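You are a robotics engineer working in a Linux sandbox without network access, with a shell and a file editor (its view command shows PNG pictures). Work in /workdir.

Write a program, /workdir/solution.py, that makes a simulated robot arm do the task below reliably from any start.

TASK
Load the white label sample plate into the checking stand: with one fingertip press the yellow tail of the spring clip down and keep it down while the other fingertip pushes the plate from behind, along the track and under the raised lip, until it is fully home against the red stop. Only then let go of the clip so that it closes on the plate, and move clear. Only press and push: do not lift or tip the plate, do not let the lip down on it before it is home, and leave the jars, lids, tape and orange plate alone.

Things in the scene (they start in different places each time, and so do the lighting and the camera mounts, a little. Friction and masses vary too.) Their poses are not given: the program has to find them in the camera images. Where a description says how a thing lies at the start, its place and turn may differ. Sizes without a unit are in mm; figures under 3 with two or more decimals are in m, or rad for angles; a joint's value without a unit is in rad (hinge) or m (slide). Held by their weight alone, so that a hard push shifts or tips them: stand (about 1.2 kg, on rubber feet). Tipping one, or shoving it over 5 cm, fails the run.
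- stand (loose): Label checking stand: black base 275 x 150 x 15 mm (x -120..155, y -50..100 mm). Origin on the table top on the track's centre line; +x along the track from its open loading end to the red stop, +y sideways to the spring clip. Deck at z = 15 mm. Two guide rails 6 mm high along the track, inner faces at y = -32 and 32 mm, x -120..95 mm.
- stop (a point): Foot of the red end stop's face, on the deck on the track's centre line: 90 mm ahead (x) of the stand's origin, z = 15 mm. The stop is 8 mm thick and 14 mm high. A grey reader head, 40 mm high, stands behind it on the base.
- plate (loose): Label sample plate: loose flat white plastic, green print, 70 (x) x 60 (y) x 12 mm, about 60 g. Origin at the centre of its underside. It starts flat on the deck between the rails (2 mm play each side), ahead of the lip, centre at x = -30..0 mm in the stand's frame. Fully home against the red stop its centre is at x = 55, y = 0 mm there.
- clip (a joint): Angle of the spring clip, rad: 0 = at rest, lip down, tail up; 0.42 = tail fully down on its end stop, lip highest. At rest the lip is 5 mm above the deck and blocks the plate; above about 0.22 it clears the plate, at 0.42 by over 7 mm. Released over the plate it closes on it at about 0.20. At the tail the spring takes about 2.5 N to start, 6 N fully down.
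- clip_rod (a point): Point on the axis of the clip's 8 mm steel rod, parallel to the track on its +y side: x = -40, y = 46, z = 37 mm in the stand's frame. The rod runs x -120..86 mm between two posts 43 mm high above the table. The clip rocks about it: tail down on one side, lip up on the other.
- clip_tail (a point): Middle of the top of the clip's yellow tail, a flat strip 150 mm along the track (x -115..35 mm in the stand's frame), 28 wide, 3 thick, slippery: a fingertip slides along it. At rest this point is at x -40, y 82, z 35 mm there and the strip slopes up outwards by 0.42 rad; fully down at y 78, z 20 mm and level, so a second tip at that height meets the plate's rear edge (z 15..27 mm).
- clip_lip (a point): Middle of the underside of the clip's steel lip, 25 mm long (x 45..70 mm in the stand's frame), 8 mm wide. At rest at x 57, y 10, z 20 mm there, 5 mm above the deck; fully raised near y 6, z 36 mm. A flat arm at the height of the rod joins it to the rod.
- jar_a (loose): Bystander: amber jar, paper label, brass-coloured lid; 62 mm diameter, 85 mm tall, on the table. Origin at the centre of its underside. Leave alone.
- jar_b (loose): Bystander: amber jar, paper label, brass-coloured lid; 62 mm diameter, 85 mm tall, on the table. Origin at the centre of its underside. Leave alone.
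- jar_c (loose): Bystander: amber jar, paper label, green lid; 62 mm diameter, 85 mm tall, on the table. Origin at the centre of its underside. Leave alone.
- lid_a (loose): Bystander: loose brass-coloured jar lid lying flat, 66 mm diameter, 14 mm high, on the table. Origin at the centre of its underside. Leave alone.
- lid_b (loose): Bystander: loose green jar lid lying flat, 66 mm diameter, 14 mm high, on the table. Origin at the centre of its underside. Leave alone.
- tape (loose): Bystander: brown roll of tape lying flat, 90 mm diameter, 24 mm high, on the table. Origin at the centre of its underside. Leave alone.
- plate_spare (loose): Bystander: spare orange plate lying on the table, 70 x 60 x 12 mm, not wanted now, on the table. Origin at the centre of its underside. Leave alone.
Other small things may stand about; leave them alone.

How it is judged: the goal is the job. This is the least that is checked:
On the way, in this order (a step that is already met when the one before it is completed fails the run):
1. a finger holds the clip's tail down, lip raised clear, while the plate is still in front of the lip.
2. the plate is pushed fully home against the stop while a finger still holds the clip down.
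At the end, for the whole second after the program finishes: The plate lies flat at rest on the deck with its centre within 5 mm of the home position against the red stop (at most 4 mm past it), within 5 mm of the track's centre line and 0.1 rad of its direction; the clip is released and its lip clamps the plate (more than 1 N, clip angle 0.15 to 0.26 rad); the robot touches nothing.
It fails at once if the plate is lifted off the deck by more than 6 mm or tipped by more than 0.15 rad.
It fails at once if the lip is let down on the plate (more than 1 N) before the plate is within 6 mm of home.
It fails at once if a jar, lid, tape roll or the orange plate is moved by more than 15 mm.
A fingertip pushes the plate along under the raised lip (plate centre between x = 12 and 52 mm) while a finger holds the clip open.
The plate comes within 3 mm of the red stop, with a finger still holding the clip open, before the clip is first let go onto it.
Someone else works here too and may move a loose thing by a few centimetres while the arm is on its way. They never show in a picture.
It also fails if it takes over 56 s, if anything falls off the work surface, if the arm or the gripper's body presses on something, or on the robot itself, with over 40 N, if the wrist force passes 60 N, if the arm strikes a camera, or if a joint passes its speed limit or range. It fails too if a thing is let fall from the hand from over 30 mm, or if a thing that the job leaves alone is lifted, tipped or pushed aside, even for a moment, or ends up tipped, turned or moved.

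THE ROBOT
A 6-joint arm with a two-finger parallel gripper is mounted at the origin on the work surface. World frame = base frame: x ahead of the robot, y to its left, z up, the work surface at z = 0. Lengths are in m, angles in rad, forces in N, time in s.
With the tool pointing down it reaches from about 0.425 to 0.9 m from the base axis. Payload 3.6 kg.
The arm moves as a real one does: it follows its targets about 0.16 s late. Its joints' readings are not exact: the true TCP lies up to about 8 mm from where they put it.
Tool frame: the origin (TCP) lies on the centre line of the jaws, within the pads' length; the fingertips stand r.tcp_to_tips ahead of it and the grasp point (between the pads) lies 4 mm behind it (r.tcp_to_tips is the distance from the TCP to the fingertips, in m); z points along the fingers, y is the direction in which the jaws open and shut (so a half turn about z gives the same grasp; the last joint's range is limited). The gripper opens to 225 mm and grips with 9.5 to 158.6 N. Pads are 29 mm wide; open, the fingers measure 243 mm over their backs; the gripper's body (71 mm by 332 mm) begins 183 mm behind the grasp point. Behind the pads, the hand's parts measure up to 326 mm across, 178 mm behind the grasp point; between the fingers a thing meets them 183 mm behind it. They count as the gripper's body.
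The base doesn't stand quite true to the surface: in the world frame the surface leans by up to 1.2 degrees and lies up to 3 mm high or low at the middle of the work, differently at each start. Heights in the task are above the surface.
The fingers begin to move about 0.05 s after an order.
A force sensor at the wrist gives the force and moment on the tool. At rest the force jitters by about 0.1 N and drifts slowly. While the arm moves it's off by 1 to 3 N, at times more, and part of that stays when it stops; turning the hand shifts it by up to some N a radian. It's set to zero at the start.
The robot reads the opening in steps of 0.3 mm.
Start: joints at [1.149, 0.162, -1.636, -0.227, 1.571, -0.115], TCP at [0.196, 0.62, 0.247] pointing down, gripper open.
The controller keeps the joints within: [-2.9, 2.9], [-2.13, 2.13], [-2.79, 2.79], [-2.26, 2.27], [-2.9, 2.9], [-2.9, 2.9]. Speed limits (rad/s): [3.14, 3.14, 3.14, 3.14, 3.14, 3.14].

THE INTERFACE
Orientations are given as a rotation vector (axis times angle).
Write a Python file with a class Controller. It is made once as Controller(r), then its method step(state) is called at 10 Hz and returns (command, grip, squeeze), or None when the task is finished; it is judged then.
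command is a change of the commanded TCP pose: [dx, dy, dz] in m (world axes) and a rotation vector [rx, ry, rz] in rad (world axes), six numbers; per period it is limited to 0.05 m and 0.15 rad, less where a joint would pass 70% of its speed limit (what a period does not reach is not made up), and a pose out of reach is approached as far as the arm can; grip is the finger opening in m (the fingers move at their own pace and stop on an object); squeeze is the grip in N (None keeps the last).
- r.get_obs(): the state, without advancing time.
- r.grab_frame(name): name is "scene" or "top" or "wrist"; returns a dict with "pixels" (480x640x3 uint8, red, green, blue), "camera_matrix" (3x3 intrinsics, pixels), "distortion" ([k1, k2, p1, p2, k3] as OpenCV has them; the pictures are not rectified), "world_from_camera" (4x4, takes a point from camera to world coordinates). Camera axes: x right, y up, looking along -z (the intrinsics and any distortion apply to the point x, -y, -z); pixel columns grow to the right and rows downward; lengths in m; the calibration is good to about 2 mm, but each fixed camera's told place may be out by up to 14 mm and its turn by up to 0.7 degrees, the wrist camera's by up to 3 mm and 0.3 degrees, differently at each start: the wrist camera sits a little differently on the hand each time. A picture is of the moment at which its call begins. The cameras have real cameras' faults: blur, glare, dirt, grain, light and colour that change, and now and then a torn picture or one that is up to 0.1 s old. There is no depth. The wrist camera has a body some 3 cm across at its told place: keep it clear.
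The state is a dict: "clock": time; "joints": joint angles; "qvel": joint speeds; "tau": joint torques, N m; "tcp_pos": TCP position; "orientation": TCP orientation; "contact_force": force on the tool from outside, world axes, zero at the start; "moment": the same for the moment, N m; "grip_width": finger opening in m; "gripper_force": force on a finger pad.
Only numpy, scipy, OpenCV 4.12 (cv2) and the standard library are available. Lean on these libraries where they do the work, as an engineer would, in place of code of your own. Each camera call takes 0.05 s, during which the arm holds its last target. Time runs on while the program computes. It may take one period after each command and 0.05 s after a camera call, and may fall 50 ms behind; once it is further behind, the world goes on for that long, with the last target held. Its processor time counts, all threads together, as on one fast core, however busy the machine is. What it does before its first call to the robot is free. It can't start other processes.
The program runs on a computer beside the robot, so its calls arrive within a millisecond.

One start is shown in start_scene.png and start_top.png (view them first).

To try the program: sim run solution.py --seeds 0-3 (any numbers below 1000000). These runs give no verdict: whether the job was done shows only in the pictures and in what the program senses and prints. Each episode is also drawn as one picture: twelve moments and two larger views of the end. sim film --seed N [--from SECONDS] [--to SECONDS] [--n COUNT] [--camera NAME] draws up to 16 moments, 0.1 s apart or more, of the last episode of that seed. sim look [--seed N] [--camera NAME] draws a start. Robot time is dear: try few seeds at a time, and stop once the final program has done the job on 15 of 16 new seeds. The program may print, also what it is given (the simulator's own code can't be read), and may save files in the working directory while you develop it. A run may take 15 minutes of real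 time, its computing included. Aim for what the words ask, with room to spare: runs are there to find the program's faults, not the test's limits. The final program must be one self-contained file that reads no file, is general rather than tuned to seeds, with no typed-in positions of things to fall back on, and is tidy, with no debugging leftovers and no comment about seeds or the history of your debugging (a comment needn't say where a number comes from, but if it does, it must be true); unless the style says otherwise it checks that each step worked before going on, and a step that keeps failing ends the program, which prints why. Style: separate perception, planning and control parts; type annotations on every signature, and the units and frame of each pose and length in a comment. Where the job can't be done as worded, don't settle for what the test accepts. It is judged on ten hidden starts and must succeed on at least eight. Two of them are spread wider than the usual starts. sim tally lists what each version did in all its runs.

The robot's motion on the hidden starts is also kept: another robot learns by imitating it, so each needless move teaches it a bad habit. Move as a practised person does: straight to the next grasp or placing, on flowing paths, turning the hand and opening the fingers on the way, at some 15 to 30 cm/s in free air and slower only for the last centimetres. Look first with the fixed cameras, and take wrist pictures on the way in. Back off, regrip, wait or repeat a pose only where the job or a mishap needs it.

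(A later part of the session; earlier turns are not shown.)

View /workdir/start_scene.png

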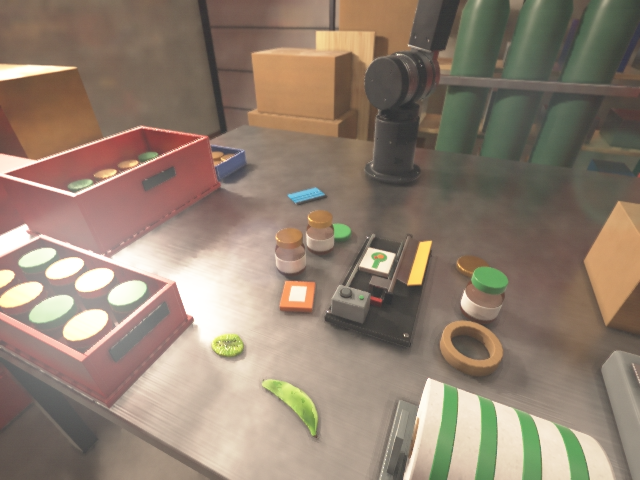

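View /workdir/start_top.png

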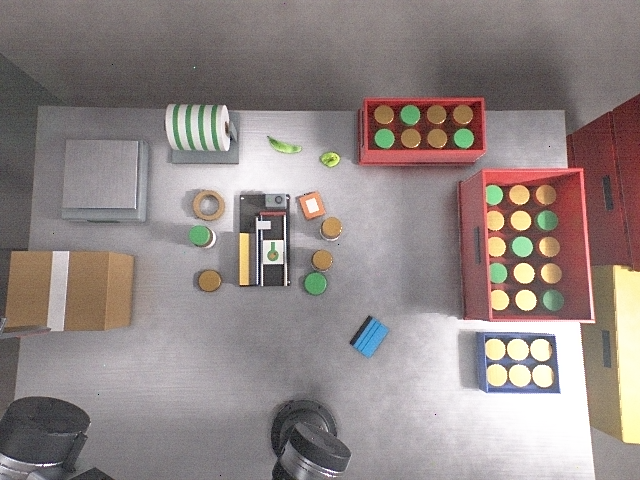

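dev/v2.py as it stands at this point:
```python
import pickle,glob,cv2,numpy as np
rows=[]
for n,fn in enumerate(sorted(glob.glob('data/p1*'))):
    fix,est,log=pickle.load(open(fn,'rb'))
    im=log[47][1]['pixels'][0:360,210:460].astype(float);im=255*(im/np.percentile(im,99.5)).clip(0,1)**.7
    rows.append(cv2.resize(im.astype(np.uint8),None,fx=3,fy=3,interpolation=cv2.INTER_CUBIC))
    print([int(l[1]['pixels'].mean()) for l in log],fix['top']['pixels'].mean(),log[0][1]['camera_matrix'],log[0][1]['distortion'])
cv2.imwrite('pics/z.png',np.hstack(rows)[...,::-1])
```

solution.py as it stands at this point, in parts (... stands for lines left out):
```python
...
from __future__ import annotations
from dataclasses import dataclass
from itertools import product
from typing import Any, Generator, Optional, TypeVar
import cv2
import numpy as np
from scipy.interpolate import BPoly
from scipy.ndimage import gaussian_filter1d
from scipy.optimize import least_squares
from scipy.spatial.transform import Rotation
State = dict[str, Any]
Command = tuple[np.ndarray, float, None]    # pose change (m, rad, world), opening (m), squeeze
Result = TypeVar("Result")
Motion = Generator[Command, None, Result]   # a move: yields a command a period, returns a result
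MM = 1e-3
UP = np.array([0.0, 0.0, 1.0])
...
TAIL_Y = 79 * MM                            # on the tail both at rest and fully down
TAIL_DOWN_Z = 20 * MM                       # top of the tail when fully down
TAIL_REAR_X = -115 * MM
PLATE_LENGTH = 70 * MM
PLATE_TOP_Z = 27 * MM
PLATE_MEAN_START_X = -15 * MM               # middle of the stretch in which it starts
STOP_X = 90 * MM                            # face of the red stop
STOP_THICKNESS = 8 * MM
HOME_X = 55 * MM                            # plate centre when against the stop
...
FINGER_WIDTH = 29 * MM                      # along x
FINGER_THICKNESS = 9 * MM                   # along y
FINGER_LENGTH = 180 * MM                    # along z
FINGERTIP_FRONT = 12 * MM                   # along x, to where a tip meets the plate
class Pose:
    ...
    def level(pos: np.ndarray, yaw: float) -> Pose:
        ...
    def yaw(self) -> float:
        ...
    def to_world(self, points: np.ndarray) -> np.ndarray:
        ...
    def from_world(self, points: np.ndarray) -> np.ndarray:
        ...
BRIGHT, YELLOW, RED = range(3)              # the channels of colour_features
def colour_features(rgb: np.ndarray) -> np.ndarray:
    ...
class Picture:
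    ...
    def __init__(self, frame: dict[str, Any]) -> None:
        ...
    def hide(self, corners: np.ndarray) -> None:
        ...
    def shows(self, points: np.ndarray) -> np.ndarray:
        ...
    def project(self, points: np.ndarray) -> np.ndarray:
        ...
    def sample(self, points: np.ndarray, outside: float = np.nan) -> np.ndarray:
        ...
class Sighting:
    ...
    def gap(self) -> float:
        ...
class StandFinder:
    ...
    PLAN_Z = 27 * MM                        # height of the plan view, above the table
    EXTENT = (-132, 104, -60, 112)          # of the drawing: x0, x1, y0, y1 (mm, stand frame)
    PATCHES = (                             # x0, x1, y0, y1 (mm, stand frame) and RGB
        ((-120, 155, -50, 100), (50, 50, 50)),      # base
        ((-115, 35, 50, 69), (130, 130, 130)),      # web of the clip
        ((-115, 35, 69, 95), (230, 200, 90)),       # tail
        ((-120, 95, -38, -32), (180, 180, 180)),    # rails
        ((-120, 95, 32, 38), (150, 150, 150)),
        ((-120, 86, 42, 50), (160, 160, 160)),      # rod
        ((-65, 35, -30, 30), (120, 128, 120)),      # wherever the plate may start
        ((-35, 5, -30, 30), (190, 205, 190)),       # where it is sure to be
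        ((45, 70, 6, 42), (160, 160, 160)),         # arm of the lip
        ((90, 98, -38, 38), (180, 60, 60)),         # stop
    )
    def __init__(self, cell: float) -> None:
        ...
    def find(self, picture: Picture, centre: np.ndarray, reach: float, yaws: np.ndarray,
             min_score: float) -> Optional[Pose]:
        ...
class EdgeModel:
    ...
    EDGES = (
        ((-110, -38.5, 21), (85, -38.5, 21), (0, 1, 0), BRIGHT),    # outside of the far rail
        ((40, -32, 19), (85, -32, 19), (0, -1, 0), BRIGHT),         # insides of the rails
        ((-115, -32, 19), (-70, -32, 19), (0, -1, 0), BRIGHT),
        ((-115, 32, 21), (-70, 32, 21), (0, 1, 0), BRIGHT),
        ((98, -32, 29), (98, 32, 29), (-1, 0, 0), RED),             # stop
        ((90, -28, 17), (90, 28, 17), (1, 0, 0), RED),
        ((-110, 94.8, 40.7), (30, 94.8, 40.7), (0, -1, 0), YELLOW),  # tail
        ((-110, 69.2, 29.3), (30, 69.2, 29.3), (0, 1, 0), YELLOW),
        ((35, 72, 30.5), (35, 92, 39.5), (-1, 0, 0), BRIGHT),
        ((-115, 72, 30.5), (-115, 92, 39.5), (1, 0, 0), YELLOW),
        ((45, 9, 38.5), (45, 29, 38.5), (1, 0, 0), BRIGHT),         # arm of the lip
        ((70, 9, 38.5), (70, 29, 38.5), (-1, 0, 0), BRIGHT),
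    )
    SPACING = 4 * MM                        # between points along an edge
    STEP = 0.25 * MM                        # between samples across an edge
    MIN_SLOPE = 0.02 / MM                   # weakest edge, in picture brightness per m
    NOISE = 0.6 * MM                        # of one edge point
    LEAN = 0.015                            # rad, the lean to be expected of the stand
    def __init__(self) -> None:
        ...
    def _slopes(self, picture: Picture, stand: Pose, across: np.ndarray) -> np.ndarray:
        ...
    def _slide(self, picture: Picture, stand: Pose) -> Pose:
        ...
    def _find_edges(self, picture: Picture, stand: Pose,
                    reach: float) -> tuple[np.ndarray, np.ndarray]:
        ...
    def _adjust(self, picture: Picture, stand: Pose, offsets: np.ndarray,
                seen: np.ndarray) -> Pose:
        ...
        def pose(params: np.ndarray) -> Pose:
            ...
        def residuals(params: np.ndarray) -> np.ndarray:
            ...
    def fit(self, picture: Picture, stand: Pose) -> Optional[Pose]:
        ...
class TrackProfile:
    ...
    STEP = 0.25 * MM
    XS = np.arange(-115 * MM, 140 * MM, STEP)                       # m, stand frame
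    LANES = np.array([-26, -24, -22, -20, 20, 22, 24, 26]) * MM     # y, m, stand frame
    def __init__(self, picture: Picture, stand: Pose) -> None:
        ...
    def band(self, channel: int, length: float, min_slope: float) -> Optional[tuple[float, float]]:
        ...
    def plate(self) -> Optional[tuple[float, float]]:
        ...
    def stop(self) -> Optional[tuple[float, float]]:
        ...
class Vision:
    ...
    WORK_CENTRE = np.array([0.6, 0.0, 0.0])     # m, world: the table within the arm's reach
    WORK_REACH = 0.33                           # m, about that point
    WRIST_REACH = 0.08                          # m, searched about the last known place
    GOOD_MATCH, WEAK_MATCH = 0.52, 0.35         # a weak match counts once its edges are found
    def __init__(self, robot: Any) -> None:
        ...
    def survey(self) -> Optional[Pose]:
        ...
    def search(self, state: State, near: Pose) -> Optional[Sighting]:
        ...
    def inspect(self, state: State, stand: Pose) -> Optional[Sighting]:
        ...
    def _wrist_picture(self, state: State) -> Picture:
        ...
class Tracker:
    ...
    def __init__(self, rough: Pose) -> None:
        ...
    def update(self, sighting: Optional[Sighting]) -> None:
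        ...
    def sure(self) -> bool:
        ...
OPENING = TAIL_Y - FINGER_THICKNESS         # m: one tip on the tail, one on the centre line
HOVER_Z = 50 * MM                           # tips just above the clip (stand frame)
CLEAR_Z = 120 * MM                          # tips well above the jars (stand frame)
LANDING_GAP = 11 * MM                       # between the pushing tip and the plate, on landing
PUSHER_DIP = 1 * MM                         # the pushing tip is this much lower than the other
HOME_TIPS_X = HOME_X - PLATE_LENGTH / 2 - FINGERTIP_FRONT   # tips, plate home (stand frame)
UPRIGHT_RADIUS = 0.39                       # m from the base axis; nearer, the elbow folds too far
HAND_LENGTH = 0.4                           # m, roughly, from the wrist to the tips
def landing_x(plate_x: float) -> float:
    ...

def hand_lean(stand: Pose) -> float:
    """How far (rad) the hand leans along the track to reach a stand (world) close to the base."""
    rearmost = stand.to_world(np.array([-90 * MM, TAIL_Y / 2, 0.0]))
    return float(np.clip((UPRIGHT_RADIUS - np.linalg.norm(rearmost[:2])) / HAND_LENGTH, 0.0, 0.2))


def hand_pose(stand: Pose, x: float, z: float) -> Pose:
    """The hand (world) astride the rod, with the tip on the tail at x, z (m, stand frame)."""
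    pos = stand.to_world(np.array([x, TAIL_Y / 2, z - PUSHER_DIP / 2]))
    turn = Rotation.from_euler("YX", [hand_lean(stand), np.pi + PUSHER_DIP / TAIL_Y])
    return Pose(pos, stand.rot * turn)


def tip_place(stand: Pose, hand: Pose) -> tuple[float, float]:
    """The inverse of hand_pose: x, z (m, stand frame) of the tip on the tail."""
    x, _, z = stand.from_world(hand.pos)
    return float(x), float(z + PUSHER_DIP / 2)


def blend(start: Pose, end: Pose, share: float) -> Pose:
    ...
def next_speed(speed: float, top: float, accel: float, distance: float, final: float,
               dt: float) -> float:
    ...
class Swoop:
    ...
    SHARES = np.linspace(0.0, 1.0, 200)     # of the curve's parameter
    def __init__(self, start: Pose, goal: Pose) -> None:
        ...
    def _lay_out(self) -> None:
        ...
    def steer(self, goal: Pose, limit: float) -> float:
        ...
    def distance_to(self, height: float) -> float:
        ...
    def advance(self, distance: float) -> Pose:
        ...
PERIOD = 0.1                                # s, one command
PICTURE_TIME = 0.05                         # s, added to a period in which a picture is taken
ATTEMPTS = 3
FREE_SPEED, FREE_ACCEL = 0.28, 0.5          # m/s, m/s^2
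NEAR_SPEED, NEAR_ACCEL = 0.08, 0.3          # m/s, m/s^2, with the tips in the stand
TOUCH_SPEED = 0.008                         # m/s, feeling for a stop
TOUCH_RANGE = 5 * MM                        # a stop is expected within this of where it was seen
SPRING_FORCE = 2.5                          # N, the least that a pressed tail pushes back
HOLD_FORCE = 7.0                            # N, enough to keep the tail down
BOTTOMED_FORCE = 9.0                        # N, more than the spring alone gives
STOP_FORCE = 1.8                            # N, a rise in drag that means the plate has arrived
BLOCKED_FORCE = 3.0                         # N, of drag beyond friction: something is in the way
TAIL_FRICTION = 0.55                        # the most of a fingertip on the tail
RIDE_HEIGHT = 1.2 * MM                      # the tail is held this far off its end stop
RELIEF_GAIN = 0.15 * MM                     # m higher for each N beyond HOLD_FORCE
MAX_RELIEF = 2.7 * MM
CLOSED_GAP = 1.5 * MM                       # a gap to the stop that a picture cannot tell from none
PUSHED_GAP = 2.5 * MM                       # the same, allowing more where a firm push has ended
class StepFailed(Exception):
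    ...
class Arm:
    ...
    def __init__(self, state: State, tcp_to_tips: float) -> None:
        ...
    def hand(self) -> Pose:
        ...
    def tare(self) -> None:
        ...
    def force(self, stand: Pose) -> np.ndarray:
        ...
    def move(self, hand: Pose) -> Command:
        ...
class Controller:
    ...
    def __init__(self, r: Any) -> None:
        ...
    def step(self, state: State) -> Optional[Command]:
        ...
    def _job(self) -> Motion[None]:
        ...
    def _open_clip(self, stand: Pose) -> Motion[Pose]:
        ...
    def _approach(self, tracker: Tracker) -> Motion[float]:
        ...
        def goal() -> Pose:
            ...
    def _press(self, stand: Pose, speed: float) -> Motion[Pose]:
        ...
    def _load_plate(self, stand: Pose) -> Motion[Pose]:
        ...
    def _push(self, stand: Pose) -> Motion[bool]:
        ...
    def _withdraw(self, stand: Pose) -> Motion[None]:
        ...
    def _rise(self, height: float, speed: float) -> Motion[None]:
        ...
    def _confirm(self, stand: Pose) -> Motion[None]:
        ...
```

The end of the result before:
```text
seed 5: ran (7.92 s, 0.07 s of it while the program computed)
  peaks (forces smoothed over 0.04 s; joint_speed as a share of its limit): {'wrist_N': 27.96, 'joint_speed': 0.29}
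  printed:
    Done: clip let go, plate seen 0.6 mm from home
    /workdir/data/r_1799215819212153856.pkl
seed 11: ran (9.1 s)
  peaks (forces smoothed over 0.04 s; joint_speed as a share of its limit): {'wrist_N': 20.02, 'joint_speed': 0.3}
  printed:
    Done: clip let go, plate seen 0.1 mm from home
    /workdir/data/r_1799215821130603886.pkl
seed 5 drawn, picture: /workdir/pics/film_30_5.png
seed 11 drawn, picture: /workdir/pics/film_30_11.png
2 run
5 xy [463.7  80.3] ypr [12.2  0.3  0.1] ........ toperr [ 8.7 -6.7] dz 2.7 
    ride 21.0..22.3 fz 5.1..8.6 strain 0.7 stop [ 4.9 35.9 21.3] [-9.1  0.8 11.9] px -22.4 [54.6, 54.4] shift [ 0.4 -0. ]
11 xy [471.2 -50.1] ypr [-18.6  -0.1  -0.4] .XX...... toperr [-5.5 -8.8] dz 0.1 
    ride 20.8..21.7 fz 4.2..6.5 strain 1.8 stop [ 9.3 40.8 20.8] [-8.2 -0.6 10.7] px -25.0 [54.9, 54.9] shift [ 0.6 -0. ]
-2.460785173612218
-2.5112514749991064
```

```bash
cd /workdir; python3 - <<'E'
s=open('solution.py').read()
def rep(a,b):
    global s
    assert s.count(a)==1,a
    s=s.replace(a,b)
rep('''def hand_pose(''','''def tip_offset(stand: Pose) -> float:
    """How far (m) the tip on the tail of stand (world) is above the hand's origin."""
    return PUSHER_DIP / 2 - FINGERTIP_FRONT * hand_lean(stand)


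def hand_pose(''')
rep("z - PUSHER_DIP / 2]","z - tip_offset(stand)]")
rep("float(z + PUSHER_DIP / 2)","float(z + tip_offset(stand))")
open('solution.py','w').write(s)
E
sed -n '1,/^# Control/p' solution.py; sim run solution.py --seeds 2000-2007 | tee data/fin1.txt | grep -v printed
```

```text
"""Load the label sample plate into the checking stand.

One fingertip holds the clip's tail down and slides along it while the other
pushes the plate home; the hand then rises, which lets the clip close.

Units: m, rad, N, s.  Frames:
  world  the robot's base frame, z up;
  stand  origin on the table under the track's centre line, x towards the red
         stop, y towards the clip, z up;
  tool   origin at the TCP, z along the fingers, y across the jaws.
"""
from __future__ import annotations

from dataclasses import dataclass
from itertools import product
from typing import Any, Generator, Optional, TypeVar

import cv2
import numpy as np
from scipy.interpolate import BPoly
from scipy.ndimage import gaussian_filter1d
from scipy.optimize import least_squares
from scipy.spatial.transform import Rotation

State = dict[str, Any]
Command = tuple[np.ndarray, float, None]    # pose change (m, rad, world), opening (m), squeeze
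Result = TypeVar("Result")
Motion = Generator[Command, None, Result]   # a move: yields a command a period, returns a result

MM = 1e-3
UP = np.array([0.0, 0.0, 1.0])

# The stand and the plate (m, stand frame).
TAIL_Y = 79 * MM                            # on the tail both at rest and fully down
TAIL_DOWN_Z = 20 * MM                       # top of the tail when fully down
TAIL_REAR_X = -115 * MM
PLATE_LENGTH = 70 * MM
PLATE_TOP_Z = 27 * MM
PLATE_MEAN_START_X = -15 * MM               # middle of the stretch in which it starts
STOP_X = 90 * MM                            # face of the red stop
STOP_THICKNESS = 8 * MM
HOME_X = 55 * MM                            # plate centre when against the stop

# The fingers (m, tool frame).
FINGER_WIDTH = 29 * MM                      # along x
FINGER_THICKNESS = 9 * MM                   # along y
FINGER_LENGTH = 180 * MM                    # along z
FINGERTIP_FRONT = 12 * MM                   # along x, to where a tip meets the plate


@dataclass(frozen=True)
class Pose:
    """A frame in the world: its origin (m, world) and its rotation (world from frame)."""

    pos: np.ndarray
    rot: Rotation

    @staticmethod
    def level(pos: np.ndarray, yaw: float) -> Pose:
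        """An upright frame at pos (m, world), turned by yaw (rad) about world z."""
        return Pose(np.asarray(pos, float), Rotation.from_euler("z", yaw))

    @property
    def yaw(self) -> float:
        """Heading of the frame's x axis (rad, world)."""
        return float(self.rot.as_euler("ZYX")[0])

    def to_world(self, points: np.ndarray) -> np.ndarray:
        """Points in this frame (m) as world points (m)."""
        return self.rot.apply(points) + self.pos

    def from_world(self, points: np.ndarray) -> np.ndarray:
        """World points (m) as points in this frame (m)."""
        return self.rot.apply(points - self.pos, inverse=True)


# ----------------------------------------------------------------------------
# Perception
# ----------------------------------------------------------------------------

BRIGHT, YELLOW, RED = range(3)              # the channels of colour_features


def colour_features(rgb: np.ndarray) -> np.ndarray:
    """Brightness, yellowness and redness of an RGB picture."""
    mix = np.array([[1 / 3, 1 / 3, 1 / 3], [0.4, 0.4, -0.8], [0.7, -0.7, 0.0]])
    return cv2.transform(rgb.astype(np.float32), mix)


class Picture:
    """One camera frame, which can be read at world points."""

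    def __init__(self, frame: dict[str, Any]) -> None:
        features = cv2.GaussianBlur(colour_features(frame["pixels"]), (0, 0), 0.8)
        self.features = features / max(float(np.percentile(features[::8, ::8, BRIGHT], 95)), 1.0)
        self.clear = np.ones(features.shape[:2], np.uint8)
        self.matrix = np.asarray(frame["camera_matrix"], float)
        self.distortion = np.asarray(frame["distortion"], float)
        mount = np.asarray(frame["world_from_camera"], float)
        self.origin = mount[:3, 3]                          # m, world
        self.axes = mount[:3, :3] * [1.0, -1.0, -1.0]       # OpenCV's camera axes, world

    def hide(self, corners: np.ndarray) -> None:
        """Mark as hidden whatever lies behind the convex body with these corners (m, world)."""
        cv2.fillConvexPoly(self.clear, cv2.convexHull(self.project(corners).astype(np.int32)), 0)

    def shows(self, points: np.ndarray) -> np.ndarray:
        """Which of the points (n, 3) (m, world) are in view and not hidden."""
        pixels = self.project(points)[None].astype(np.float32)
        return cv2.remap(self.clear, pixels, None, cv2.INTER_NEAREST)[0] > 0

    def project(self, points: np.ndarray) -> np.ndarray:
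        """Pixels (..., 2) of points (..., 3) (m, world)."""
        rays = (points - self.origin) @ self.axes
        if self.distortion.any():
            pixels, _ = cv2.projectPoints(rays.reshape(-1, 3), np.zeros(3), np.zeros(3),
                                          self.matrix, self.distortion)
            return pixels.reshape(*points.shape[:-1], 2)
        return (rays / rays[..., 2:]) @ self.matrix[:2].T

    def sample(self, points: np.ndarray, outside: float = np.nan) -> np.ndarray:
        """Colour features at a grid (rows, columns, 3) of points (m, world)."""
        return cv2.remap(self.features, self.project(points).astype(np.float32), None,
                         cv2.INTER_LINEAR, borderValue=(outside, 0.0, 0.0))


@dataclass(frozen=True)
class Sighting:
    """The stand's pose (world) and the plate centre's x (m, stand frame)."""

    stand: Pose
    plate_x: float

    @property
    def gap(self) -> float:
        """How far (m, along the track) the plate is from home."""
        return abs(HOME_X - self.plate_x)


class StandFinder:
    """Finds the stand roughly, by matching a drawing of it to a plan view of the table."""

    PLAN_Z = 27 * MM                        # height of the plan view, above the table
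    EXTENT = (-132, 104, -60, 112)          # of the drawing: x0, x1, y0, y1 (mm, stand frame)
    PATCHES = (                             # x0, x1, y0, y1 (mm, stand frame) and RGB
        ((-120, 155, -50, 100), (50, 50, 50)),      # base
        ((-115, 35, 50, 69), (130, 130, 130)),      # web of the clip
        ((-115, 35, 69, 95), (230, 200, 90)),       # tail
        ((-120, 95, -38, -32), (180, 180, 180)),    # rails
        ((-120, 95, 32, 38), (150, 150, 150)),
        ((-120, 86, 42, 50), (160, 160, 160)),      # rod
        ((-65, 35, -30, 30), (120, 128, 120)),      # wherever the plate may start
        ((-35, 5, -30, 30), (190, 205, 190)),       # where it is sure to be
        ((45, 70, 6, 42), (160, 160, 160)),         # arm of the lip
        ((90, 98, -38, 38), (180, 60, 60)),         # stop
    )

    def __init__(self, cell: float) -> None:
        """cell is the size of one pixel of the plan view (m)."""
        self.cell = cell
        x0, x1, y0, y1 = self.EXTENT
        drawing = np.full((y1 - y0, x1 - x0, 3), 140, np.uint8)
        for (xa, xb, ya, yb), colour in self.PATCHES:
            drawing[ya - y0:yb - y0, xa - x0:xb - x0] = colour
        self.template = colour_features(cv2.resize(
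            drawing, None, fx=MM / cell, fy=MM / cell, interpolation=cv2.INTER_AREA))
        self.corner = np.array([x0, y0]) * MM + cell / 2    # first cell (m, stand frame)

    def find(self, picture: Picture, centre: np.ndarray, reach: float, yaws: np.ndarray,
             min_score: float) -> Optional[Pose]:
        """The stand (world) within reach (m) of centre (m, world), among yaws (rad, world).

        None unless the drawing correlates with the picture better than min_score.
        """
        half = int((reach + 0.14) / self.cell)
        steps = np.arange(-half, half + 1) * self.cell
        grid = np.dstack([*np.meshgrid(steps, steps), np.full((len(steps),) * 2, self.PLAN_Z)])
        plan = picture.sample(grid + centre, outside=0.4)
        best_score, best = min_score, None
        for yaw in yaws:
            turn = cv2.getRotationMatrix2D((half, half), np.degrees(yaw), 1.0)
            turned = cv2.warpAffine(plan, turn, plan.shape[:2], borderMode=cv2.BORDER_REPLICATE)
            _, score, _, place = cv2.minMaxLoc(
                cv2.matchTemplate(turned, self.template, cv2.TM_CCOEFF_NORMED))
            if score > best_score:
                offset = np.append(steps[list(place)] - self.corner, 0.0)
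                best_score, best = score, Pose.level(Pose.level(centre, yaw).to_world(offset), yaw)
        return best


class EdgeModel:
    """Points on the stand's edges, clip at rest; fits the stand's pose to a picture."""

    # From, to (mm, stand frame), the side on which the channel is higher, the channel.
    EDGES = (
        ((-110, -38.5, 21), (85, -38.5, 21), (0, 1, 0), BRIGHT),    # outside of the far rail
        ((40, -32, 19), (85, -32, 19), (0, -1, 0), BRIGHT),         # insides of the rails
        ((-115, -32, 19), (-70, -32, 19), (0, -1, 0), BRIGHT),
        ((-115, 32, 21), (-70, 32, 21), (0, 1, 0), BRIGHT),
        ((98, -32, 29), (98, 32, 29), (-1, 0, 0), RED),             # stop
        ((90, -28, 17), (90, 28, 17), (1, 0, 0), RED),
        ((-110, 94.8, 40.7), (30, 94.8, 40.7), (0, -1, 0), YELLOW),  # tail
        ((-110, 69.2, 29.3), (30, 69.2, 29.3), (0, 1, 0), YELLOW),
        ((35, 72, 30.5), (35, 92, 39.5), (-1, 0, 0), BRIGHT),
        ((-115, 72, 30.5), (-115, 92, 39.5), (1, 0, 0), YELLOW),
        ((45, 9, 38.5), (45, 29, 38.5), (1, 0, 0), BRIGHT),         # arm of the lip
        ((70, 9, 38.5), (70, 29, 38.5), (-1, 0, 0), BRIGHT),
    )
    SPACING = 4 * MM                        # between points along an edge
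    STEP = 0.25 * MM                        # between samples across an edge
    MIN_SLOPE = 0.02 / MM                   # weakest edge, in picture brightness per m
    NOISE = 0.6 * MM                        # of one edge point
    LEAN = 0.015                            # rad, the lean to be expected of the stand

    def __init__(self) -> None:
        points, normals, channels = [], [], []
        for start, end, normal, channel in self.EDGES:
            ends = np.array([start, end]) * MM
            count = 2 + int(np.linalg.norm(ends[1] - ends[0]) / self.SPACING)
            points.append(np.linspace(*ends, count))
            normals += [normal] * count
            channels += [channel] * count
        self.points = np.vstack(points)                     # m, stand frame
        self.normals = np.array(normals, float)             # stand frame
        self.channels = np.array(channels)

    def _slopes(self, picture: Picture, stand: Pose, across: np.ndarray) -> np.ndarray:
        """For each point, its channel's slope (per m) at offsets across (m) along its normal."""
        lines = (stand.to_world(self.points)[:, None]
                 + across[:, None] * stand.rot.apply(self.normals)[:, None])
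        profiles = picture.sample(lines)[np.arange(len(lines)), :, self.channels]
        slopes = gaussian_filter1d(profiles, 2.0, order=1, mode="nearest") / self.STEP
        return np.nan_to_num(slopes) * picture.shows(stand.to_world(self.points))[:, None]

    def _slide(self, picture: Picture, stand: Pose) -> Pose:
        """The stand pose (world) slid along the track to where its crosswise edges match best."""
        across = np.arange(-80, 81) * self.STEP
        slopes = gaussian_filter1d(self._slopes(picture, stand, across).clip(0.0), 4.0)
        votes = (slopes[self.normals[:, 0] > 0].sum(axis=0)
                 + slopes[self.normals[:, 0] < 0].sum(axis=0)[::-1])
        return Pose(stand.to_world(np.array([across[votes.argmax()], 0.0, 0.0])), stand.rot)

    def _find_edges(self, picture: Picture, stand: Pose,
                    reach: float) -> tuple[np.ndarray, np.ndarray]:
        """How far (m, up to reach) along its normal each point's edge lies, and if it was seen."""
        across = np.arange(-reach - MM, reach + MM, self.STEP)
        slopes = self._slopes(picture, stand, across)
        offsets = across[slopes.argmax(axis=1)]
        return offsets, (slopes.max(axis=1) > self.MIN_SLOPE) & (np.abs(offsets) < reach)

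    def _adjust(self, picture: Picture, stand: Pose, offsets: np.ndarray,
                seen: np.ndarray) -> Pose:
        """The stand pose (world) that best puts the seen points on their edges."""
        points, normals = self.points[seen], stand.rot.apply(self.normals[seen])
        found = stand.to_world(points) + offsets[seen, None] * normals
        # Each edge found spans a plane with the camera; its point has to lie in that plane.
        planes = np.cross(found - picture.origin, np.cross(normals, stand.rot.apply(UP)))
        planes /= np.linalg.norm(planes, axis=1, keepdims=True)

        def pose(params: np.ndarray) -> Pose:
            return Pose(params[:3], Rotation.from_euler("ZYX", params[3:]))

        def residuals(params: np.ndarray) -> np.ndarray:
            misses = np.sum((pose(params).to_world(points) - picture.origin) * planes, axis=1)
            # The pull towards upright is repeated so that the robust loss cannot discount it.
            return np.concatenate([misses / self.NOISE, np.repeat(params[4:] / self.LEAN, 6)])

        start = np.concatenate([stand.pos, stand.rot.as_euler("ZYX")])
        return pose(least_squares(residuals, start, loss="cauchy", x_scale=[1, 1, 3, 10, 30, 30],
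                                  ftol=1e-4, max_nfev=12).x)

    def fit(self, picture: Picture, stand: Pose) -> Optional[Pose]:
        """Refine a stand pose (world) that is right to a few mm; None if it does not fit."""
        stand = self._slide(picture, stand)
        for reach in (5 * MM, 4 * MM, 2.5 * MM, 2 * MM):
            offsets, seen = self._find_edges(picture, stand, reach)
            if seen.mean() < 0.25:
                return None
            stand = self._adjust(picture, stand, offsets, seen)
        offsets, seen = self._find_edges(picture, stand, 2 * MM)
        good = seen & (np.abs(offsets) < 1.4 * MM)
        in_view = picture.shows(stand.to_world(self.points))
        crosswise = self.normals[:, 0] != 0
        fits = all(good[group].sum() >= max(0.45 * in_view[group].sum(), 12)
                   for group in (crosswise, ~crosswise))
        upright = np.linalg.norm(stand.rot.apply(UP)[:2]) < 3 * self.LEAN
        return stand if fits and upright else None


class TrackProfile:
    """The colours along the track, in the lanes where the plate has its white margins."""

    STEP = 0.25 * MM
    XS = np.arange(-115 * MM, 140 * MM, STEP)                       # m, stand frame
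    LANES = np.array([-26, -24, -22, -20, 20, 22, 24, 26]) * MM     # y, m, stand frame

    def __init__(self, picture: Picture, stand: Pose) -> None:
        """stand is the stand's pose (world)."""
        xs, ys = np.meshgrid(self.XS, self.LANES)
        grid = np.dstack([xs, ys, np.full_like(xs, PLATE_TOP_Z)])
        points = stand.to_world(grid.reshape(-1, 3))
        shown = picture.shows(points).reshape(*xs.shape, 1)
        colours = picture.sample(points.reshape(grid.shape), outside=0.0)
        self.colours = (colours * shown).sum(axis=0) / np.maximum(shown.sum(axis=0), 1)
        self.slopes = gaussian_filter1d(self.colours, 3.0, axis=0, order=1) / self.STEP

    def band(self, channel: int, length: float, min_slope: float) -> Optional[tuple[float, float]]:
        """Rear and front (m, stand x) of the band, about length (m) long, high in channel.

        Both ends have to be steeper than min_slope (picture brightness per m).
        """
        slope, span, play = self.slopes[:, channel], round(length / self.STEP), 8
        start = int(np.argmax(np.minimum(slope[:-span], -slope[span:])[play:-play]))
        rear = start + int(np.argmax(slope[start:start + 2 * play]))
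        front = start + span + int(np.argmin(slope[start + span:start + span + 2 * play]))
        if min(slope[rear], -slope[front]) < min_slope:
            return None
        return float(self.XS[rear]), float(self.XS[front])

    def plate(self) -> Optional[tuple[float, float]]:
        """Rear and front (m, stand x) of the white plate."""
        return self.band(BRIGHT, PLATE_LENGTH, 0.03 / MM)

    def stop(self) -> Optional[tuple[float, float]]:
        """Rear and front (m, stand x) of the red stop."""
        return self.band(RED, STOP_THICKNESS, 0.01 / MM)


class Vision:
    """Takes the pictures and says where the stand and the plate are."""

    WORK_CENTRE = np.array([0.6, 0.0, 0.0])     # m, world: the table within the arm's reach
    WORK_REACH = 0.33                           # m, about that point
    WRIST_REACH = 0.08                          # m, searched about the last known place
    GOOD_MATCH, WEAK_MATCH = 0.52, 0.35         # a weak match counts once its edges are found

    def __init__(self, robot: Any) -> None:
        self.robot = robot
        self.wide_finder, self.near_finder = StandFinder(7 * MM), StandFinder(4 * MM)
        self.model = EdgeModel()

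    def survey(self) -> Optional[Pose]:
        """The stand's pose (world) to a few cm, from the fixed cameras."""
        yaws = np.radians(np.arange(-90, 91, 6))
        for camera, score in (("top", self.GOOD_MATCH), ("top", self.GOOD_MATCH),
                              ("scene", self.GOOD_MATCH), ("top", self.WEAK_MATCH)):
            stand = self.wide_finder.find(Picture(self.robot.grab_frame(camera)), self.WORK_CENTRE,
                                          self.WORK_REACH, yaws, score)
            if stand is not None:
                return stand
        return None

    def search(self, state: State, near: Pose) -> Optional[Sighting]:
        """Find the stand, clip at rest, with the wrist camera within some cm of near (world)."""
        picture = self._wrist_picture(state)
        stand = self.near_finder.find(picture, near.pos * [1.0, 1.0, 0.0], self.WRIST_REACH,
                                      near.yaw + np.radians(np.arange(-21, 22, 3)), self.WEAK_MATCH)
        stand = None if stand is None else self.model.fit(picture, stand)
        plate = None if stand is None else TrackProfile(picture, stand).plate()
        return None if plate is None else Sighting(stand, float(np.mean(plate)))

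    def inspect(self, state: State, stand: Pose) -> Optional[Sighting]:
        """Measure the plate against the red stop of a stand (world), whatever the clip's angle."""
        profile = TrackProfile(self._wrist_picture(state), stand)
        plate, stop = profile.plate(), profile.stop()
        if plate is None or stop is None:
            return None
        face = float(np.mean(stop)) - STOP_THICKNESS / 2
        origin = stand.to_world(np.array([face - STOP_X, 0.0, 0.0]))
        return Sighting(Pose(origin, stand.rot), HOME_X - (face - plate[1]))

    def _wrist_picture(self, state: State) -> Picture:
        """A wrist picture with the fingers masked out."""
        picture = Picture(self.robot.grab_frame("wrist"))
        tool = Pose(np.asarray(state["tcp_pos"]), Rotation.from_rotvec(state["orientation"]))
        margin, inner = 3 * MM, state["grip_width"] / 2
        for side in (-1.0, 1.0):
            picture.hide(tool.to_world(np.array(list(product(
                (-FINGER_WIDTH / 2 - margin, FINGER_WIDTH / 2 + margin),
                (side * (inner - margin), side * (inner + FINGER_THICKNESS + margin)),
                (self.robot.tcp_to_tips, -FINGER_LENGTH))))))
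        return picture


class Tracker:
    """Steadies the stream of sightings against a stale or torn picture."""

    def __init__(self, rough: Pose) -> None:
        """rough is the stand's pose (world) to go by until there is a sighting."""
        self.estimate = Sighting(rough, PLATE_MEAN_START_X)
        self.recent: list[Sighting] = []
        self.misses = 0

    def update(self, sighting: Optional[Sighting]) -> None:
        """Take in the result of one picture."""
        if sighting is None:
            self.misses += 1
            return
        self.misses = 0
        self.recent = self.recent[-2:] + [sighting]
        pos = np.median([s.stand.pos for s in self.recent], axis=0)
        turn = np.median([s.stand.rot.as_euler("ZYX") for s in self.recent], axis=0)
        self.estimate = Sighting(Pose(pos, Rotation.from_euler("ZYX", turn)),
                                 float(np.median([s.plate_x for s in self.recent])))

    @property
    def sure(self) -> bool:
        """Whether the latest sighting is fresh and borne out by those before it."""
        if len(self.recent) < 3 or self.misses > 2:
            return False
        latest = self.recent[-1]
        shift = np.linalg.norm((latest.stand.pos - self.estimate.stand.pos)[:2])
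        return bool(shift < 4 * MM and abs(latest.plate_x - self.estimate.plate_x) < 3 * MM)


# ----------------------------------------------------------------------------
# Planning
# ----------------------------------------------------------------------------

OPENING = TAIL_Y - FINGER_THICKNESS         # m: one tip on the tail, one on the centre line
HOVER_Z = 50 * MM                           # tips just above the clip (stand frame)
CLEAR_Z = 120 * MM                          # tips well above the jars (stand frame)
LANDING_GAP = 11 * MM                       # between the pushing tip and the plate, on landing
PUSHER_DIP = 1 * MM                         # the pushing tip is this much lower than the other
HOME_TIPS_X = HOME_X - PLATE_LENGTH / 2 - FINGERTIP_FRONT   # tips, plate home (stand frame)
UPRIGHT_RADIUS = 0.39                       # m from the base axis; nearer, the elbow folds too far
HAND_LENGTH = 0.4                           # m, roughly, from the wrist to the tips


def landing_x(plate_x: float) -> float:
    """Where the tips come down (m, stand x) behind a plate centred at plate_x (m, stand x)."""
    return plate_x - PLATE_LENGTH / 2 - FINGERTIP_FRONT - LANDING_GAP


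def hand_lean(stand: Pose) -> float:
    """How far (rad) the hand leans along the track to reach a stand (world) close to the base."""
    rearmost = stand.to_world(np.array([-90 * MM, TAIL_Y / 2, 0.0]))
    return float(np.clip((UPRIGHT_RADIUS - np.linalg.norm(rearmost[:2])) / HAND_LENGTH, 0.0, 0.2))


def tip_offset(stand: Pose) -> float:
    """How far (m) the tip on the tail of stand (world) is above the hand's origin."""
    return PUSHER_DIP / 2 - FINGERTIP_FRONT * hand_lean(stand)


def hand_pose(stand: Pose, x: float, z: float) -> Pose:
    """The hand (world) astride the rod, with the tip on the tail at x, z (m, stand frame)."""
    pos = stand.to_world(np.array([x, TAIL_Y / 2, z - tip_offset(stand)]))
    turn = Rotation.from_euler("YX", [hand_lean(stand), np.pi + PUSHER_DIP / TAIL_Y])
    return Pose(pos, stand.rot * turn)


def tip_place(stand: Pose, hand: Pose) -> tuple[float, float]:
    """The inverse of hand_pose: x, z (m, stand frame) of the tip on the tail."""
    x, _, z = stand.from_world(hand.pos)
    return float(x), float(z + tip_offset(stand))


def blend(start: Pose, end: Pose, share: float) -> Pose:
    """The pose (world) that share of the way from start to end (world)."""
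    turn = Rotation.from_rotvec(share * (end.rot * start.rot.inv()).as_rotvec())
    return Pose(start.pos + share * (end.pos - start.pos), turn * start.rot)


def next_speed(speed: float, top: float, accel: float, distance: float, final: float,
               dt: float) -> float:
    """The speed for the next dt (s), at most top, braking to final within distance (m).

    Speeds in m/s, accel in m/s^2.
    """
    braking = np.sqrt(final ** 2 + 2 * accel * max(distance, 0.0) + (accel * dt) ** 2) - accel * dt
    return float(min(top, speed + accel * dt, max(braking, final)))


class Swoop:
    """A curve that leaves its start level and comes straight down on a goal that may shift."""

    SHARES = np.linspace(0.0, 1.0, 200)     # of the curve's parameter

    def __init__(self, start: Pose, goal: Pose) -> None:
        """start and goal are hand poses (world)."""
        self.start, self.goal = start, goal
        self.share = 0.0
        self._lay_out()

    def _lay_out(self) -> None:
        above = np.append(self.goal.pos[:2], self.start.pos[2])
        knots = np.array([self.start.pos, 0.4 * self.start.pos + 0.6 * above, above, self.goal.pos])
        self.curve = BPoly(knots[:, None], [0.0, 1.0])
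        self.points = self.curve(self.SHARES)                                   # m, world
        pieces = np.linalg.norm(np.diff(self.points, axis=0), axis=1)
        self.lengths = np.append(0.0, np.cumsum(pieces))                        # m

    def steer(self, goal: Pose, limit: float) -> float:
        """Ease the curve's end up to limit (m) towards goal (world); the sideways rest (m)."""
        gap = float(np.linalg.norm(goal.pos - self.goal.pos))
        self.goal = blend(self.goal, goal, min(0.6, limit / max(gap, 1e-9)))
        self._lay_out()
        return float(np.linalg.norm((goal.pos - self.goal.pos)[:2]))

    def distance_to(self, height: float) -> float:
        """The length (m) left along the curve to the point height (m) above the goal."""
        there = np.interp(-self.goal.pos[2] - height, -self.points[:, 2], self.lengths)
        return float(there - np.interp(self.share, self.SHARES, self.lengths))

    def advance(self, distance: float) -> Pose:
        """Go distance (m) further; the hand pose (world) there, turned before the descent."""
        travelled = np.interp(self.share, self.SHARES, self.lengths) + distance
        self.share = float(np.interp(travelled, self.lengths, self.SHARES))
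        turned = np.sin(np.pi / 2 * min(self.share / 0.7, 1.0)) ** 2
        return Pose(self.curve(self.share), blend(self.start, self.goal, turned).rot)


# ----------------------------------------------------------------------------
# Control
seed 2000: ran (8.8 s, 0.05 s of it while the program computed)
  peaks (forces smoothed over 0.04 s; joint_speed as a share of its limit): {'wrist_N': 23.09, 'joint_speed': 0.28}
    Done: clip let go, plate seen 0.6 mm from home
seed 2001: ran (8.85 s)
  peaks (forces smoothed over 0.04 s; joint_speed as a share of its limit): {'wrist_N': 22.12, 'joint_speed': 0.3}
    Done: clip let go, plate seen 0.9 mm from home
seed 2002: ran (8.93 s, 0.08 s of it while the program computed)
  peaks (forces smoothed over 0.04 s; joint_speed as a share of its limit): {'wrist_N': 26.42, 'joint_speed': 0.27}
    Done: clip let go, plate seen 0.5 mm from home
seed 2003: ran (8.05 s)
  peaks (forces smoothed over 0.04 s; joint_speed as a share of its limit): {'wrist_N': 24.57, 'joint_speed': 0.33}
    Done: clip let go, plate seen 0.6 mm from home
seed 2004: ran (8.4 s)
  peaks (forces smoothed over 0.04 s; joint_speed as a share of its limit): {'wrist_N': 34.57, 'joint_speed': 0.33}
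    Done: clip let go, plate seen 0.5 mm from home
seed 2005: ran (8.95 s)
  peaks (forces smoothed over 0.04 s; joint_speed as a share of its limit): {'wrist_N': 21.96, 'joint_speed': 0.35}
    Done: clip let go, plate seen 0.5 mm from home
seed 2006: ran (9.25 s)
  peaks (forces smoothed over 0.04 s; joint_speed as a share of its limit): {'wrist_N': 31.7, 'joint_speed': 0.31}
    Done: clip let go, plate seen 0.5 mm from home
seed 2007: ran (8.8 s, 0.05 s of it while the program computed)
  peaks (forces smoothed over 0.04 s; joint_speed as a share of its limit): {'wrist_N': 31.67, 'joint_speed': 0.32}
    Done: clip let go, plate seen 0.4 mm from home
seed 2000 drawn, picture: /workdir/pics/film_38_2000.png
seed 2001 drawn, picture: /workdir/pics/film_38_2001.png
seed 2002 drawn, picture: /workdir/pics/film_38_2002.png
seed 2003 drawn, picture: /workdir/pics/film_38_2003.png
seed 2004 drawn, picture: /workdir/pics/film_38_2004.png
seed 2005 drawn, picture: /workdir/pics/film_38_2005.png
seed 2006 drawn, picture: /workdir/pics/film_38_2006.png
seed 2007 drawn, picture: /workdir/pics/film_38_2007.png
8 run
```

```bash
cd /workdir; sim run solution.py --seeds 2008-2015 | tee data/fin2.txt | grep -v -e printed -e drawn; python3 - <<'E'
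import cv2,re,numpy as np
fs=re.findall(r'picture: (\S+)',open('data/fin1.txt').read()+open('data/fin2.txt').read())
I=[cv2.imread(f) for f in fs]
a=[cv2.resize(i[675:,:600],(480,360),interpolation=cv2.INTER_AREA) for i in I]
cv2.imwrite('pics/z.png',np.vstack([np.hstack(a[k:k+4]) for k in range(0,16,4)]))
d=[np.hstack([i[:225,:300][50:200,60:260],cv2.absdiff(i[:225,:300],i[450:675,900:])[50:200,60:260]*2]) for i in I]
cv2.imwrite('pics/m.png',cv2.resize(np.vstack([np.hstack(d[k:k+4]) for k in range(0,16,4)]),None,fx=1.25,fy=1.25))
E
sim tally solution.py | tail -25
```

View /workdir/pics/z.png

View /workdir/pics/m.png

```text
seed 2008: ran (8.75 s)
  peaks (forces smoothed over 0.04 s; joint_speed as a share of its limit): {'wrist_N': 26.32, 'joint_speed': 0.29}
    Done: clip let go, plate seen 0.4 mm from home
seed 2009: ran (8.75 s)
  peaks (forces smoothed over 0.04 s; joint_speed as a share of its limit): {'wrist_N': 24.34, 'joint_speed': 0.28}
    Done: clip let go, plate seen 0.5 mm from home
seed 2010: ran (8.25 s)
  peaks (forces smoothed over 0.04 s; joint_speed as a share of its limit): {'wrist_N': 29.59, 'joint_speed': 0.32}
    Done: clip let go, plate seen 0.5 mm from home
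seed 2011: ran (8.47 s, 0.07 s of it while the program computed)
  peaks (forces smoothed over 0.04 s; joint_speed as a share of its limit): {'wrist_N': 22.69, 'joint_speed': 0.32}
    Done: clip let go, plate seen 0.6 mm from home
seed 2012: ran (9.5 s)
  peaks (forces smoothed over 0.04 s; joint_speed as a share of its limit): {'wrist_N': 35.46, 'joint_speed': 0.37}
    Done: clip let go, plate seen 1.0 mm from home
seed 2013: ran (8.55 s)
  peaks (forces smoothed over 0.04 s; joint_speed as a share of its limit): {'wrist_N': 31.93, 'joint_speed': 0.28}
    Done: clip let go, plate seen 0.6 mm from home
seed 2014: ran (8.05 s)
  peaks (forces smoothed over 0.04 s; joint_speed as a share of its limit): {'wrist_N': 29.66, 'joint_speed': 0.27}
    Done: clip let go, plate seen 0.4 mm from home
seed 2015: ran (9.45 s)
  peaks (forces smoothed over 0.04 s; joint_speed as a share of its limit): {'wrist_N': 24.64, 'joint_speed': 0.34}
    Done: clip let go, plate seen 0.6 mm from home
8 run
versions 1-1: 1 runs
version 2, dev/probe1.py: 3 runs, on seeds 0-2; peak wrist force 4 N, highest fall 0 mm, largest shift of a thing to be left alone 0 mm
version 3, dev/probe2.py: 1 runs, on seeds 0; peak wrist force 34 N, highest fall 0 mm, largest shift of a thing to be left alone 0 mm
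version 4, dev/logged.py: 2 runs, on seeds 0-1; peak wrist force 33 N, highest fall 0 mm, largest shift of a thing to be left alone 0 mm
version 5, dev/logged.py: 3 runs, on seeds 1-3; peak wrist force 30 N, highest fall 0 mm, largest shift of a thing to be left alone 0 mm
version 6, dev/logged.py: 8 runs, on seeds 4-11; peak wrist force 28 N, highest fall 0 mm, largest shift of a thing to be left alone 0 mm
version 7, dev/logged.py: 6 runs, on seeds 3,5,11-14; peak wrist force 27 N, highest fall 0 mm, largest shift of a thing to be left alone 0 mm
version 8, dev/f_moved.py: 1 runs, on seeds 6; peak wrist force 27 N, highest fall 0 mm, largest shift of a thing to be left alone 0 mm
version 9, dev/f_blind.py: 1 runs, on seeds 6; peak wrist force 24 N, highest fall 0 mm, largest shift of a thing to be left alone 0 mm
version 10, dev/f_miss.py: 1 runs, on seeds 6; peak wrist force 27 N, highest fall 0 mm, largest shift of a thing to be left alone 0 mm
version 11, dev/f_short.py: 1 runs, on seeds 6; peak wrist force 30 N, highest fall 0 mm, largest shift of a thing to be left alone 0 mm
version 12, dev/f_lean.py: 2 runs, on seeds 5,11; peak wrist force 28 N, highest fall 0 mm, largest shift of a thing to be left alone 0 mm
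version 13, solution.py as it stands: 16 runs, on seeds 2000-2015; peak wrist force 36 N, highest fall 0 mm, largest shift of a thing to be left alone 0 mm
```

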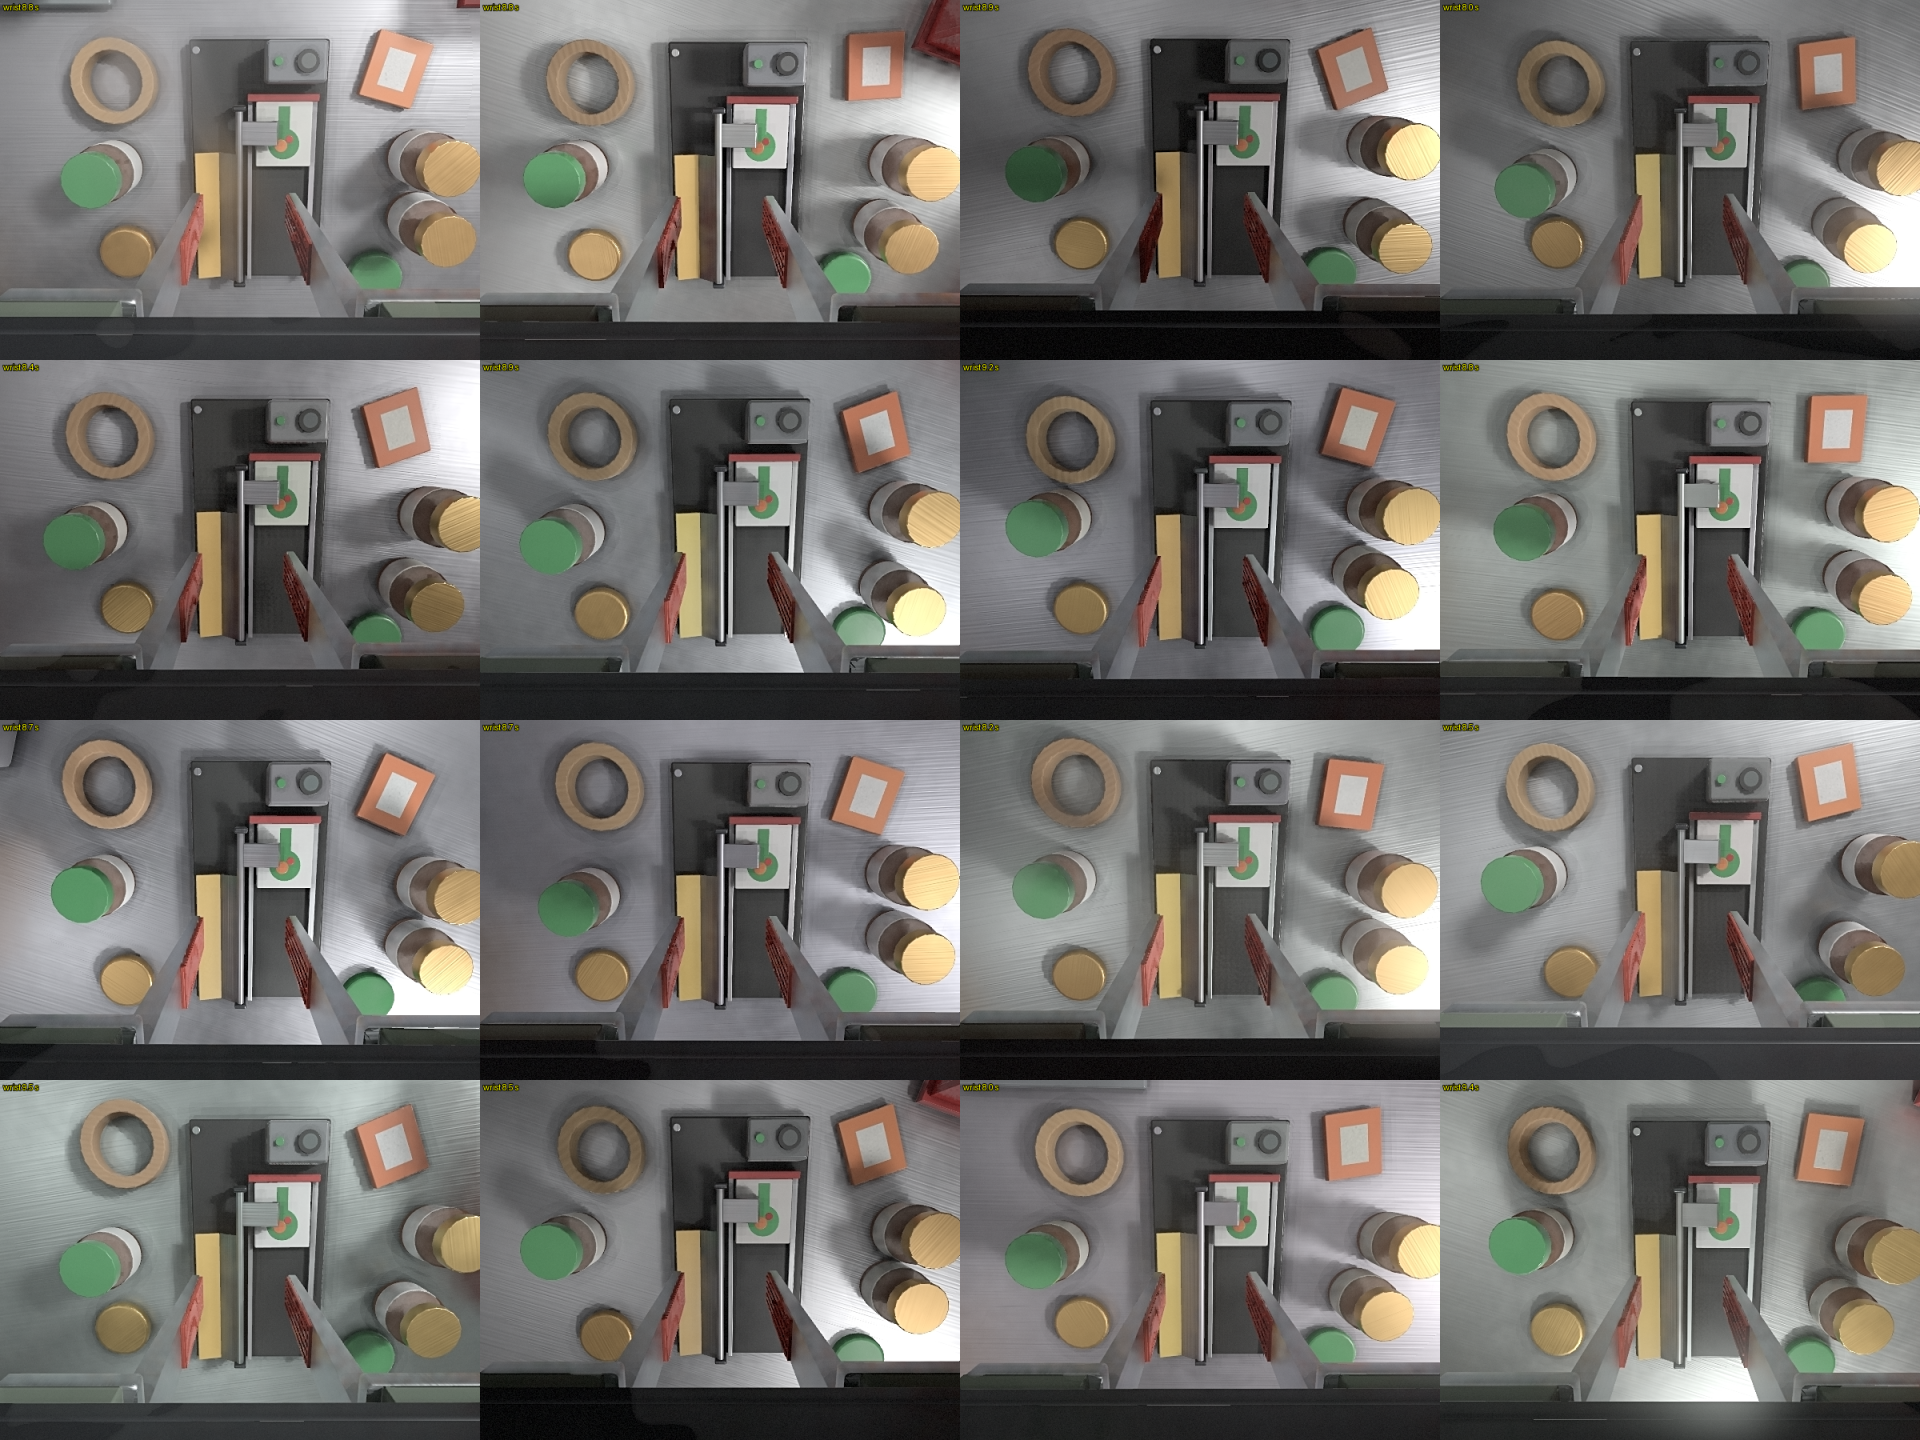

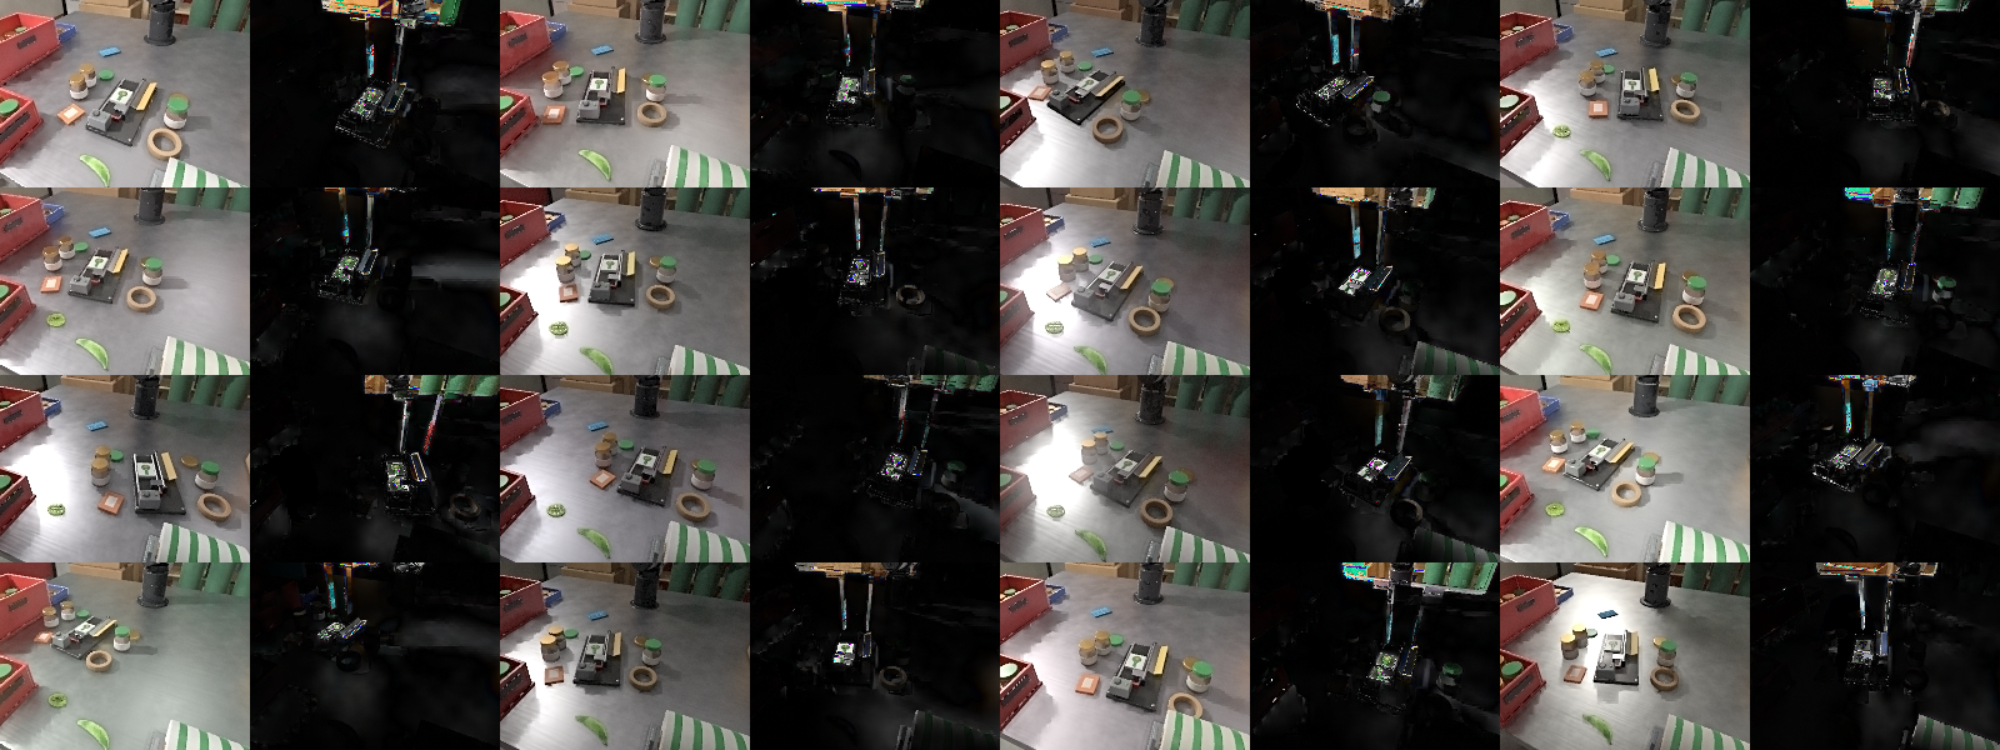

